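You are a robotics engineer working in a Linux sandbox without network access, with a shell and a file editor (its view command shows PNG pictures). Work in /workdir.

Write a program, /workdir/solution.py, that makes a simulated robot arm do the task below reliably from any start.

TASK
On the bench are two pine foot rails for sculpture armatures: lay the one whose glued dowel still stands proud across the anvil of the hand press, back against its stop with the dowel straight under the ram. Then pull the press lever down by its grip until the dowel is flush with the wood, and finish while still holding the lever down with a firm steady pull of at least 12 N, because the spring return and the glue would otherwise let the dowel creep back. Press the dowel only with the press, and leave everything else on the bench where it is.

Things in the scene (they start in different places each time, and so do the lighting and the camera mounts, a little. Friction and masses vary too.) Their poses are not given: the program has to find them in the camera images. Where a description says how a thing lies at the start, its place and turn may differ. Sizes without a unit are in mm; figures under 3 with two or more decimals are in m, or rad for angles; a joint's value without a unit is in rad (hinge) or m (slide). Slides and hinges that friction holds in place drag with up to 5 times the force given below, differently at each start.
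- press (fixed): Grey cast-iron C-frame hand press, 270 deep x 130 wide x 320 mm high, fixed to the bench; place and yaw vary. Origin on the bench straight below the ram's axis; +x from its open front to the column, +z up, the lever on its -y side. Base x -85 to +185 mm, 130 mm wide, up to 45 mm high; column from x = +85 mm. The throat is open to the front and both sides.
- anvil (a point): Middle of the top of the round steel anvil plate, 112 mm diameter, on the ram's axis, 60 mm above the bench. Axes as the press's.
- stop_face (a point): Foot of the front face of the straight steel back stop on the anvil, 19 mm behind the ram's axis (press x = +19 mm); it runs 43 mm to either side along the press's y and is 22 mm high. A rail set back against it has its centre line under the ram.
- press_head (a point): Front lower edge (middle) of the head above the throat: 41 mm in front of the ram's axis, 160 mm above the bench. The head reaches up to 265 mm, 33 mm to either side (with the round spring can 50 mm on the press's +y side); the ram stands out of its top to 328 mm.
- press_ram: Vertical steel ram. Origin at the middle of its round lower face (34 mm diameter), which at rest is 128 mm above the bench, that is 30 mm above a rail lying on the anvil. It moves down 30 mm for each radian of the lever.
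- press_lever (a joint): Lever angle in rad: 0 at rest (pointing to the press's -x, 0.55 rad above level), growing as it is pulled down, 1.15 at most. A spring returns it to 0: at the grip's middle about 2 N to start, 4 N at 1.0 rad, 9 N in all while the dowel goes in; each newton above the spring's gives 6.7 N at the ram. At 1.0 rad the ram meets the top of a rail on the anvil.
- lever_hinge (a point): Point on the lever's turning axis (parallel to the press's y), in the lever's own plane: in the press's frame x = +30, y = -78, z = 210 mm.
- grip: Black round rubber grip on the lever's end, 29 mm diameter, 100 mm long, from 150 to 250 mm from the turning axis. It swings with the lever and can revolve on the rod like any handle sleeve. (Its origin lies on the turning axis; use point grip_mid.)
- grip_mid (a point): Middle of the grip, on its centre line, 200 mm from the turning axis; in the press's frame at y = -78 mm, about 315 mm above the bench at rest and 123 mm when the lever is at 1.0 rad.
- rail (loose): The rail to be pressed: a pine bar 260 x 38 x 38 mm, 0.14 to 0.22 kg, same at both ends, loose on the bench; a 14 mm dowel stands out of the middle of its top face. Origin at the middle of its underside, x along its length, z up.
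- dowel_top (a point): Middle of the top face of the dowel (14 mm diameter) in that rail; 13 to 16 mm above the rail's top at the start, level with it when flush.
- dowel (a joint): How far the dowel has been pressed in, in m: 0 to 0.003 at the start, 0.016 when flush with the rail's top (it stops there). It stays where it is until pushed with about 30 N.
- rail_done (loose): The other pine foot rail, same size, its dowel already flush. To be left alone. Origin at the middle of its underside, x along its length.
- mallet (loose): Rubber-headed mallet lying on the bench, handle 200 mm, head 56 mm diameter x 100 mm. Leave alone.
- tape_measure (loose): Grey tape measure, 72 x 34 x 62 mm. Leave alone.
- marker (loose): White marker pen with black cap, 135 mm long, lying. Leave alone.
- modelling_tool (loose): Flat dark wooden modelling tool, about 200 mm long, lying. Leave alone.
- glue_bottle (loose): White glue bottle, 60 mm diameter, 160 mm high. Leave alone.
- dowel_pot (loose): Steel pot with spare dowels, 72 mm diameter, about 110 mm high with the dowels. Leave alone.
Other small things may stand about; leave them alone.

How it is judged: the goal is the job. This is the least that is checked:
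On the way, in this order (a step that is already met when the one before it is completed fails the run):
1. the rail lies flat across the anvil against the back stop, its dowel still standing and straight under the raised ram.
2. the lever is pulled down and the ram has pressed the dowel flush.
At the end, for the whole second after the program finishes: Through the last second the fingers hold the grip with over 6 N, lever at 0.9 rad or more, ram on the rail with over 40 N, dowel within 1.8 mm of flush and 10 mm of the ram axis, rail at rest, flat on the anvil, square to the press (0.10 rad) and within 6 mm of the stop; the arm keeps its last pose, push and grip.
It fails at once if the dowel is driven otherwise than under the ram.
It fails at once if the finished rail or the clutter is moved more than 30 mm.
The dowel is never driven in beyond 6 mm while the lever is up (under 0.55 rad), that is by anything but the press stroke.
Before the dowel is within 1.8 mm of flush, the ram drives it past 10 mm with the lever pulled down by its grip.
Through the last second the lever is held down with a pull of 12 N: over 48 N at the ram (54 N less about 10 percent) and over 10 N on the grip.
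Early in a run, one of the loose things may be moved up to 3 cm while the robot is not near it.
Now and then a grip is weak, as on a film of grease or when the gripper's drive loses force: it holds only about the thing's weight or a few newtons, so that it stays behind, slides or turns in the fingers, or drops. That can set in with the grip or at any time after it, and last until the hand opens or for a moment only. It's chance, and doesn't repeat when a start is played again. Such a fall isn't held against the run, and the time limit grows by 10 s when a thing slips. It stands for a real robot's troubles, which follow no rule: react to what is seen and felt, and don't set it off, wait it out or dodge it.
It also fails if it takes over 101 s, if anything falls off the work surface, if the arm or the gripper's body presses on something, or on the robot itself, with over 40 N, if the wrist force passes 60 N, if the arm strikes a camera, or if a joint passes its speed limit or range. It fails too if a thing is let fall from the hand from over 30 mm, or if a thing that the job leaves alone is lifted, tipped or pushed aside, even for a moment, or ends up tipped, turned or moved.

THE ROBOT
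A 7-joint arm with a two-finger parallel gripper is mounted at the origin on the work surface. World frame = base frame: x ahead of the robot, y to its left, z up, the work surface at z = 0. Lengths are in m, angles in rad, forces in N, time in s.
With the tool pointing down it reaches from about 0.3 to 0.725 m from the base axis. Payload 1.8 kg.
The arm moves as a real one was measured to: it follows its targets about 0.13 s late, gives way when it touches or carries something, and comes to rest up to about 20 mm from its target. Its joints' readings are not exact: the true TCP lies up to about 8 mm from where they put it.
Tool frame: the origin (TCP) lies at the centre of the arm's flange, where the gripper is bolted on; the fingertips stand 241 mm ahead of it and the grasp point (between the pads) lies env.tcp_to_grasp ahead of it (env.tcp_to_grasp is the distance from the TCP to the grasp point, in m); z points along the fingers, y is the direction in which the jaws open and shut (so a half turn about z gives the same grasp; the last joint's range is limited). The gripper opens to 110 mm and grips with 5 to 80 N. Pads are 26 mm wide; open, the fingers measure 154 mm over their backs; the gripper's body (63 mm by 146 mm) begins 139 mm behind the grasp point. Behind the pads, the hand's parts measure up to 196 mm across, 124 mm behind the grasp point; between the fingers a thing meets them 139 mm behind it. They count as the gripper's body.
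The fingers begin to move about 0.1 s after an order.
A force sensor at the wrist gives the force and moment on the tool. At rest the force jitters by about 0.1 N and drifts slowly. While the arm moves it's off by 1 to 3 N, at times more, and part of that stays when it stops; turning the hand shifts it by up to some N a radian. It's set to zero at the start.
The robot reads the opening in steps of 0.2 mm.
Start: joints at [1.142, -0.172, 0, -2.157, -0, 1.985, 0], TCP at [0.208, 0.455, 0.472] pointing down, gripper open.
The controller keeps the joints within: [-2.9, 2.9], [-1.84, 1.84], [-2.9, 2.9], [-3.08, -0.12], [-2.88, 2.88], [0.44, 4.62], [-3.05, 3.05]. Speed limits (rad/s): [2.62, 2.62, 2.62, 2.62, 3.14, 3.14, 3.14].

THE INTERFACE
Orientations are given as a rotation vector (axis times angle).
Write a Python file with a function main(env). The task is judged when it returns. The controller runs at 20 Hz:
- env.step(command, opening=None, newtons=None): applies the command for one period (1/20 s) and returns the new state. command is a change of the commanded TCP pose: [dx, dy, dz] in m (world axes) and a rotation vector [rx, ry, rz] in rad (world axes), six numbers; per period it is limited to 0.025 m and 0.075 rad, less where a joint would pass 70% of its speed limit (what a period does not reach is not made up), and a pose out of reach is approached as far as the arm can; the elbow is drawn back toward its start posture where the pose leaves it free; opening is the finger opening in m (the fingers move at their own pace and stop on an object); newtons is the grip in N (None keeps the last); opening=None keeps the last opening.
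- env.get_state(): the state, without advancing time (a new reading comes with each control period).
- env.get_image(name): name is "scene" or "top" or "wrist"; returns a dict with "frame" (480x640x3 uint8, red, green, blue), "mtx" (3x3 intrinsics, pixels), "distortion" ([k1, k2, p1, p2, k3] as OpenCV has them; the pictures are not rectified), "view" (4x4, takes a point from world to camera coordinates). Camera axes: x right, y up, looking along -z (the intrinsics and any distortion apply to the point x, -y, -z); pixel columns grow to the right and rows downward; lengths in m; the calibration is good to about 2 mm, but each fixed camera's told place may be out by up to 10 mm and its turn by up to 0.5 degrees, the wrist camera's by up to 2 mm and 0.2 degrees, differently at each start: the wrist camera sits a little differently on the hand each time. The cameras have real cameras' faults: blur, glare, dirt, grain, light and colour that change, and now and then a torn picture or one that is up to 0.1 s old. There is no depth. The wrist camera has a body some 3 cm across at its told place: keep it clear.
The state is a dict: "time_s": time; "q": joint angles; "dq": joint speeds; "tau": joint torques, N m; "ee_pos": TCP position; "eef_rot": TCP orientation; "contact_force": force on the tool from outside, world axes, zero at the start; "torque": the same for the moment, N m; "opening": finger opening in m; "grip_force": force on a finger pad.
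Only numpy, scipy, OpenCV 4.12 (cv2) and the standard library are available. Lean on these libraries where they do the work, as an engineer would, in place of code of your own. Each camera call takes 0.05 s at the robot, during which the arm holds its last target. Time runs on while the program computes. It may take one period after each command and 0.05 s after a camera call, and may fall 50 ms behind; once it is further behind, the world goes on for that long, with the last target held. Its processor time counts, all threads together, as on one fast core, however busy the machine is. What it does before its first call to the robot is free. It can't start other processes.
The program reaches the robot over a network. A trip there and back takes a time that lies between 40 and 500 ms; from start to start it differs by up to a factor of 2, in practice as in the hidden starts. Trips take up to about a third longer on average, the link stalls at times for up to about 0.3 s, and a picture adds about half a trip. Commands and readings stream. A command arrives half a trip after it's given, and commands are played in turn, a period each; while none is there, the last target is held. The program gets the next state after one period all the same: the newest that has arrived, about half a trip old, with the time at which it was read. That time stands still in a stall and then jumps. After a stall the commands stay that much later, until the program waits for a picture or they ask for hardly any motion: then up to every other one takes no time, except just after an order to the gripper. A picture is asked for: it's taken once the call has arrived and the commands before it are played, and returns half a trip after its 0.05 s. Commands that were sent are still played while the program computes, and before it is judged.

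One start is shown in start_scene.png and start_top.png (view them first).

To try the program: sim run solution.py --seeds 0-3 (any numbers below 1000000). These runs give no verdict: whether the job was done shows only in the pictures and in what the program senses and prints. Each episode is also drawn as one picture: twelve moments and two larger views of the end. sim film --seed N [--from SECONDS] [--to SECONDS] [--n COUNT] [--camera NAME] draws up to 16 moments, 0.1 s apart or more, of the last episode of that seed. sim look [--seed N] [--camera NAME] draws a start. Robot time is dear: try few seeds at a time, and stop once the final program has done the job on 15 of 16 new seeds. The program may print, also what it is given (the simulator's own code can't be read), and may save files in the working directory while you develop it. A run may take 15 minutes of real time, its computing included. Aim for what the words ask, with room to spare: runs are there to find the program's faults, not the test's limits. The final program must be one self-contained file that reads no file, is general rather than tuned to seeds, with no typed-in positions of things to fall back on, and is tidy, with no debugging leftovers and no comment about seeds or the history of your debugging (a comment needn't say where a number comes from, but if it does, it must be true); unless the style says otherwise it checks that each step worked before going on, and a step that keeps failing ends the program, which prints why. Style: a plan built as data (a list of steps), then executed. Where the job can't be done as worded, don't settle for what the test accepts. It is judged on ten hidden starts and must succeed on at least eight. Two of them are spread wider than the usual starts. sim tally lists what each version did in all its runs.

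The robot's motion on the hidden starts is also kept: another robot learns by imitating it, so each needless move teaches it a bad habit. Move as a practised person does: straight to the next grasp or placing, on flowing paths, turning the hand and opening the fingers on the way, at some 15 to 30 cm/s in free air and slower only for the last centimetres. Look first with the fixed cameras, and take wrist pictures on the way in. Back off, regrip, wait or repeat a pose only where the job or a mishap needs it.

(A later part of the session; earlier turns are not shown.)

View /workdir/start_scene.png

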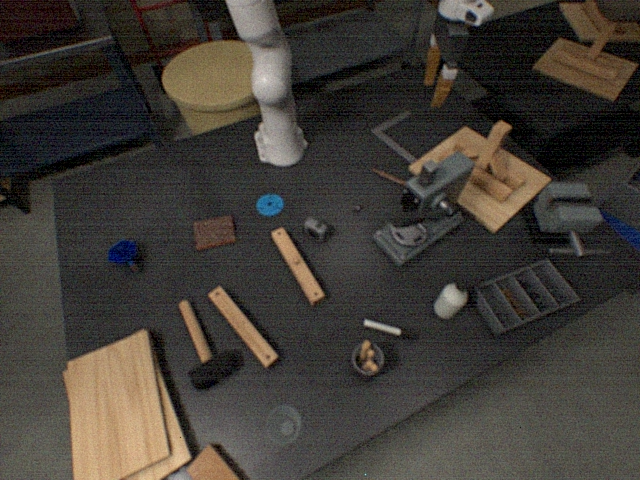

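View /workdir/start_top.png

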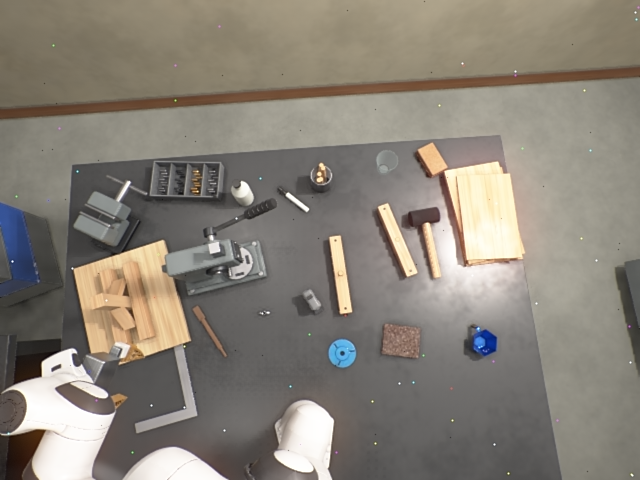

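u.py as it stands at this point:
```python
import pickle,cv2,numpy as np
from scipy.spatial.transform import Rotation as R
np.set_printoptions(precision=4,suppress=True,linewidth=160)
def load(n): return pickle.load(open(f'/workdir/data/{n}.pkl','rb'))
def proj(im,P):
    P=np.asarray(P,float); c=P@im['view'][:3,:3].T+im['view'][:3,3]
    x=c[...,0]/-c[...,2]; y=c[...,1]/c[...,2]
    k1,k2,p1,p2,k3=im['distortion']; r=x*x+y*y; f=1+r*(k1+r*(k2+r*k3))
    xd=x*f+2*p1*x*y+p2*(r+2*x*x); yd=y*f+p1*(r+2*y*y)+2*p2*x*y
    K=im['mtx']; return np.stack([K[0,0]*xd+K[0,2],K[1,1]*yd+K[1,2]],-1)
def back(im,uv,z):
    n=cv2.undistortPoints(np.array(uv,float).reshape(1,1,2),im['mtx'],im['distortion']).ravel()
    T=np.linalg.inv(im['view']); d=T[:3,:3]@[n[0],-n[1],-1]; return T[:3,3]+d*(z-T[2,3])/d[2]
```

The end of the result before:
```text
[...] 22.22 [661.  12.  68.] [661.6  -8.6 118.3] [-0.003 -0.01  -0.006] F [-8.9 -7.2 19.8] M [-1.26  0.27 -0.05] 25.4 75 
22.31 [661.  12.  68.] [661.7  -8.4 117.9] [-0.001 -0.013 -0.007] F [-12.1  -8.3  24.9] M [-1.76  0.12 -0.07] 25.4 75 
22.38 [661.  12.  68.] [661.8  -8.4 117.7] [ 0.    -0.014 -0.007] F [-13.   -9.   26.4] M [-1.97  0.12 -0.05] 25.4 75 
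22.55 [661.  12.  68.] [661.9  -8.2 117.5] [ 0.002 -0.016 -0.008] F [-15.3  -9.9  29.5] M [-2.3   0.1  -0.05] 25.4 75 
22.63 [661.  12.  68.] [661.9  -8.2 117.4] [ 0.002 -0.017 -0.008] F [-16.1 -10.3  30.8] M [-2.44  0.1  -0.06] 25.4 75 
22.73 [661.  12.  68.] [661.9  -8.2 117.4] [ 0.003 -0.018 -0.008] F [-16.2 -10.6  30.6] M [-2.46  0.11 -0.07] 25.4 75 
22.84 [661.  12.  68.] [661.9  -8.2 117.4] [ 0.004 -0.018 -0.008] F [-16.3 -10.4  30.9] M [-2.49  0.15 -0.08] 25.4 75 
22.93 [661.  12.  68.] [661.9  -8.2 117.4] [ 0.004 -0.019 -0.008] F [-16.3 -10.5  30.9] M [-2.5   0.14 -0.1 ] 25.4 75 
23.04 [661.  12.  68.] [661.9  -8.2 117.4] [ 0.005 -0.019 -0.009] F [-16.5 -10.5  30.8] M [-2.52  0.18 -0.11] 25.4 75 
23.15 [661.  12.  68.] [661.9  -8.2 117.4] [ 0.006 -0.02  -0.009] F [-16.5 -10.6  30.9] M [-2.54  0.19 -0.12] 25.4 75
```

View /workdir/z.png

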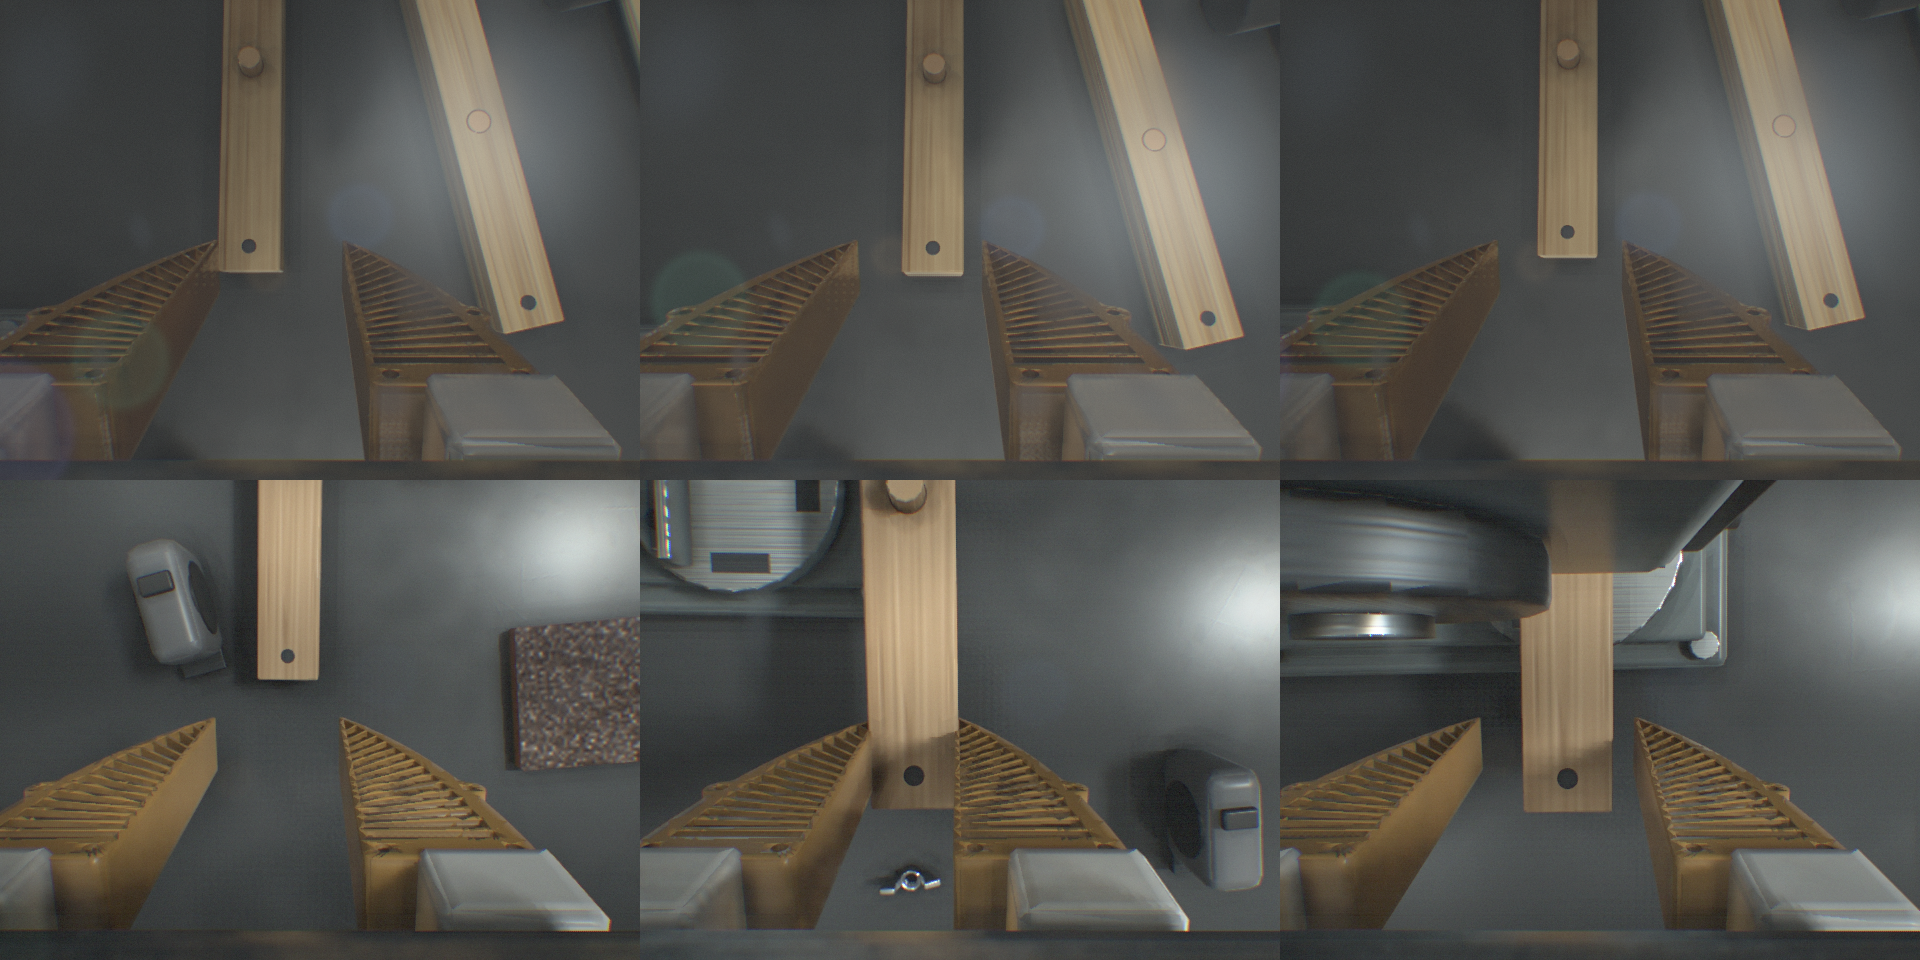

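```bash
cd /workdir; cat > idn.py <<'E'
from u import *
import sys
A=[0,0,0,.0825,-.0825,0,.088];D=[.333,0,.316,0,.384,0,0];AL=np.array([0,-1,1,1,-1,1,1])*np.pi/2
def fkj(q):
    T=np.eye(4);Z=[];O=[]
    for a,dd,al,t in zip(A,D,AL,q):
        ca,sa,ct,st=np.cos(al),np.sin(al),np.cos(t),np.sin(t)
        T=T@[[ct,-st,0,a],[st*ca,ct*ca,-sa,-sa*dd],[st*sa,ct*sa,ca,ca*dd],[0,0,0,1]]
        Z.append(T[:3,2]);O.append(T[:3,3])
    p=T[:3,3]+.107*T[:3,2]; Z=np.array(Z)
    return p,T[:3,:3],np.vstack([np.cross(Z,p-np.array(O)).T,Z.T])
def ik(d,k):
    q0=d['s0']['q'].copy();q=q0.copy();p,r,_=fkj(q);out=[]
    for c,_,s in d['log']:
        p=p+c[:3]; r=R.from_rotvec(c[3:]).as_matrix()@r
        for it in range(3):
            P,Rm,J=fkj(q); Jp=np.linalg.pinv(J); e=np.r_[p-P,R.from_matrix(r@Rm.T).as_rotvec()]
            q=q+Jp@e+(it==0)*k*(np.eye(7)-Jp@J)@(q0-q)
        out.append(q)
    return np.array(out)
if __name__=='__main__':
  d=load(sys.argv[1]); Q=np.array([l[2]['q'] for l in d['log']]); t=np.array([l[2]['time_s'] for l in d['log']])
  best=[]
  for k in (.01,.02,.03,.05,.08,.12,.2,.4):
    qd=ik(d,k); e=[np.abs(qd[:-n]-Q[n:]).mean(0) for n in (6,7,8)]; print(k,e[1]); best.append((e[1].sum(),k))
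  qd=ik(d,min(best)[1])
  n=int(sys.argv[2]); W=1800; im=np.full((7*200,W,3),255,'u1'); N=len(Q)-n
  for j in range(7):
    x=np.arange(N)*W/N; e=qd[:-n,j]-Q[n:,j]; v=np.gradient(qd[:-n,j])*20
    cv2.line(im,(0,j*200+100),(W,j*200+100),(200,200,200))
    for yy in(-50,50): cv2.line(im,(0,j*200+100+yy),(W,j*200+100+yy),(235,235,235))
    cv2.polylines(im,[np.int32(np.c_[x,j*200+100-np.clip(e*2500,-99,99)])],False,(0,0,255),1)
    cv2.polylines(im,[np.int32(np.c_[x,j*200+100-np.clip(v*100,-99,99)])],False,(255,0,0),1)
  for p in d['pics']: cv2.line(im,(int((p[3]-n)*W/N),0),(int((p[3]-n)*W/N),1400),(0,200,0))
  cv2.imwrite('z.png',im)
E
python3 idn.py b19 7
```

View /workdir/z.png

```text
0.01 [0.1858 0.064  0.2031 0.0605 0.0946 0.0525 0.0648]
0.02 [0.2233 0.0657 0.2479 0.0604 0.1148 0.0573 0.0754]
0.03 [0.2462 0.067  0.2735 0.0605 0.1256 0.0597 0.0821]
0.05 [0.2683 0.0692 0.2978 0.0605 0.1357 0.0618 0.0889]
0.08 [0.2809 0.0713 0.3115 0.0606 0.1412 0.0628 0.0927]
0.12 [0.2874 0.0725 0.3184 0.0606 0.1438 0.0631 0.0946]
0.2 [0.2923 0.0733 0.3234 0.0606 0.1453 0.0632 0.0956]
0.4 [0.2959 0.0737 0.3269 0.0606 0.146  0.0631 0.0961]
```

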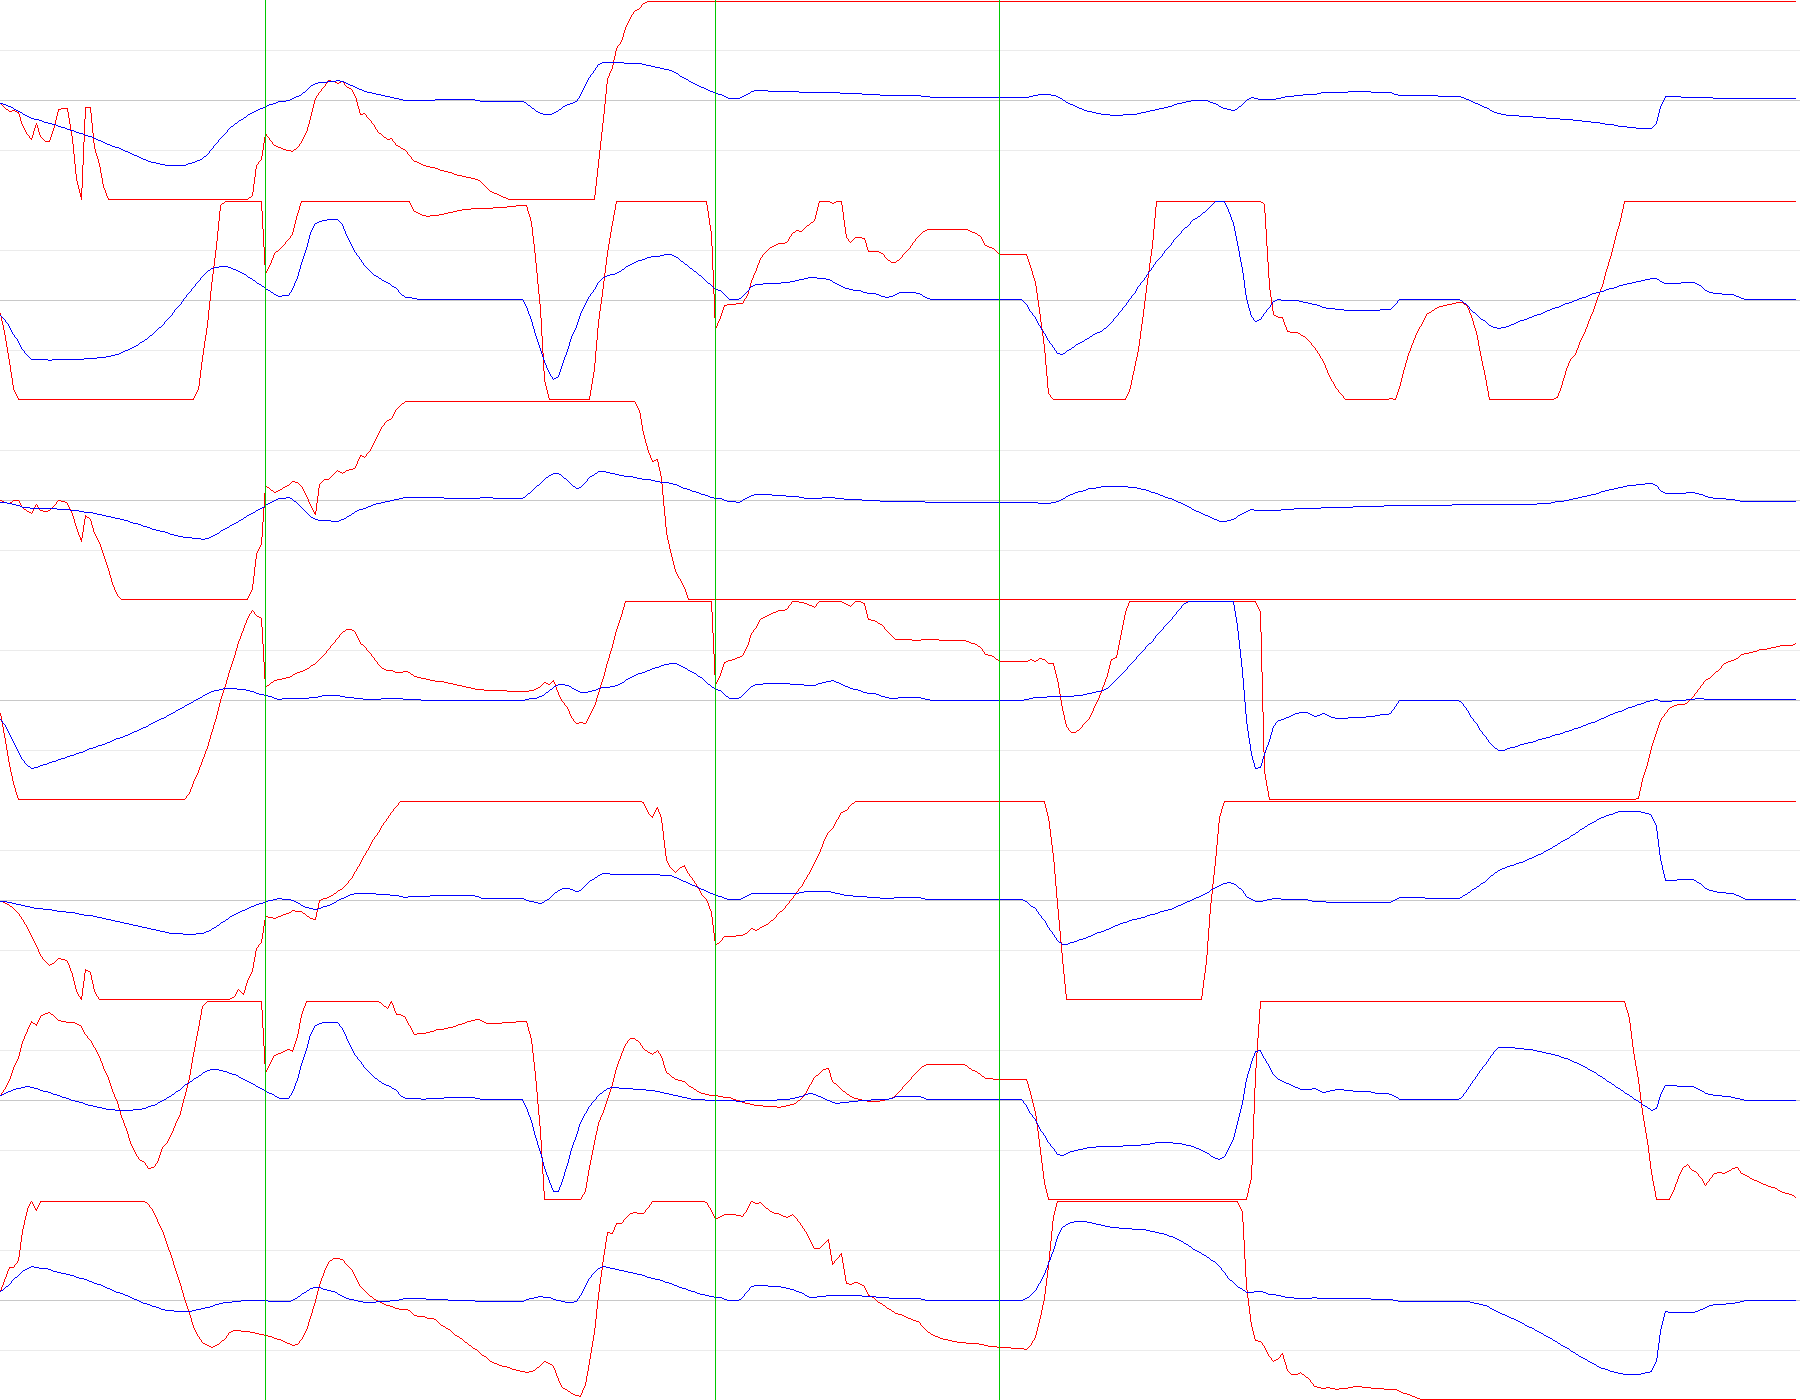

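```bash
cd /workdir; cat > idn2.py <<'E'
from idn import *
def data(n):
    d=load(n); out=[]
    if n=='survey12':
        C=[(p,R.from_rotvec(r).as_matrix()) for p,r,s in d['log']]
    else:
        p,r,_=fkj(d['s0']['q']); C=[]
        for c,_,s in d['log']:
            p=p+c[:3]; r=R.from_rotvec(c[3:]).as_matrix()@r; C.append((p,r))
    S=[l[2] for l in d['log']]; Q=np.array([s['q'] for s in S]); z=np.zeros(7)
    for i in range(1,len(S)):
        z=np.clip(z+(Q[i]-Q[i-1])/.002,-1,1)
        if i<12: continue
        mv=np.linalg.norm(C[i-11][0]-C[i-5][0])+.25*np.linalg.norm(R.from_matrix(C[i-11][1]@C[i-5][1].T).as_rotvec())
        if mv>.012 or np.linalg.norm(S[i]['contact_force'])>2.6 or S[i]['grip_force']>0: continue
        P,Rm,J=fkj(Q[i]); p,r=C[i-8]
        er=R.from_matrix(r@Rm.T).as_rotvec(); ep=p-P; a=Rm[:,2]*.2224
        B=np.eye(6); B[:3,3:]=-np.array([[0,-a[2],a[1]],[a[2],0,-a[0]],[-a[1],a[0],0]]); B[3:]*=.2
        out.append((B@np.r_[ep,er],B@J,z.copy(),S[i]['dq'],S[i]['tau']))
    return out
al=[]
for n in sys.argv[1:]:
    o=data(n); al+=o
    for nm,oo in ((n,o),)+((('all',al),) if n==sys.argv[-1] else ()):
        y=np.concatenate([a[0] for a in oo]); X=np.vstack([np.c_[a[1]*a[2],a[1]] for a in oo])
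        w=np.linalg.solve(X.T@X+1e-2*np.eye(14),X.T@y); f=lambda v:(v.reshape(-1,6)**2).mean(0)**.5*1e3
        print(nm,len(oo),f(y).round(1),f(y-X@w).round(1),'\n  c',w[:7].round(4),'b',w[7:].round(4))
E
python3 idn2.py survey12 a12 b19 b18
```

```text
survey12 128 [3.  2.8 3.6 2.2 3.3 2.3] [1.2 1.4 2.1 1.2 1.3 1.5] 
  c [0.0002 0.0123 0.0008 0.0082 0.012  0.0045 0.0085] b [-0.001  -0.0092  0.0005 -0.001  -0.0039 -0.0011  0.0022]
a12 42 [4.5 2.5 3.1 1.4 3.  1.3] [2.5 0.9 2.9 0.7 1.4 0.9] 
  c [-0.0138  0.0031 -0.0193  0.0037  0.0163  0.0028  0.0223] b [-0.0109  0.0009  0.0116  0.0087  0.0061 -0.0089 -0.0015]
b19 45 [6.8 6.7 3.4 2.2 3.7 2.2] [3.9 1.6 3.6 1.3 2.4 1.5] 
  c [ 0.0146  0.0091  0.0132  0.0138  0.0094 -0.0006  0.0216] b [-0.004  -0.0118  0.0052 -0.0076  0.0019  0.0019 -0.0015]
b18 27 [8.  3.3 4.9 1.  2.2 1.8] [4.7 2.2 2.6 1.2 1.5 0.9] 
  c [-0.0002  0.0191  0.0084  0.0175  0.0047  0.0039  0.0096] b [-0.0168 -0.0108  0.0083 -0.0039 -0.0117 -0.0037  0.0138]
all 242 [4.9 3.9 3.7 1.9 3.2 2.1] [3.4 2.4 2.9 1.2 1.7 1.4] 
  c [ 0.0006  0.0098 -0.0004  0.0088  0.0098  0.0039  0.0107] b [-0.0068 -0.0082  0.0089 -0.0021 -0.0009 -0.0014  0.0041]
```

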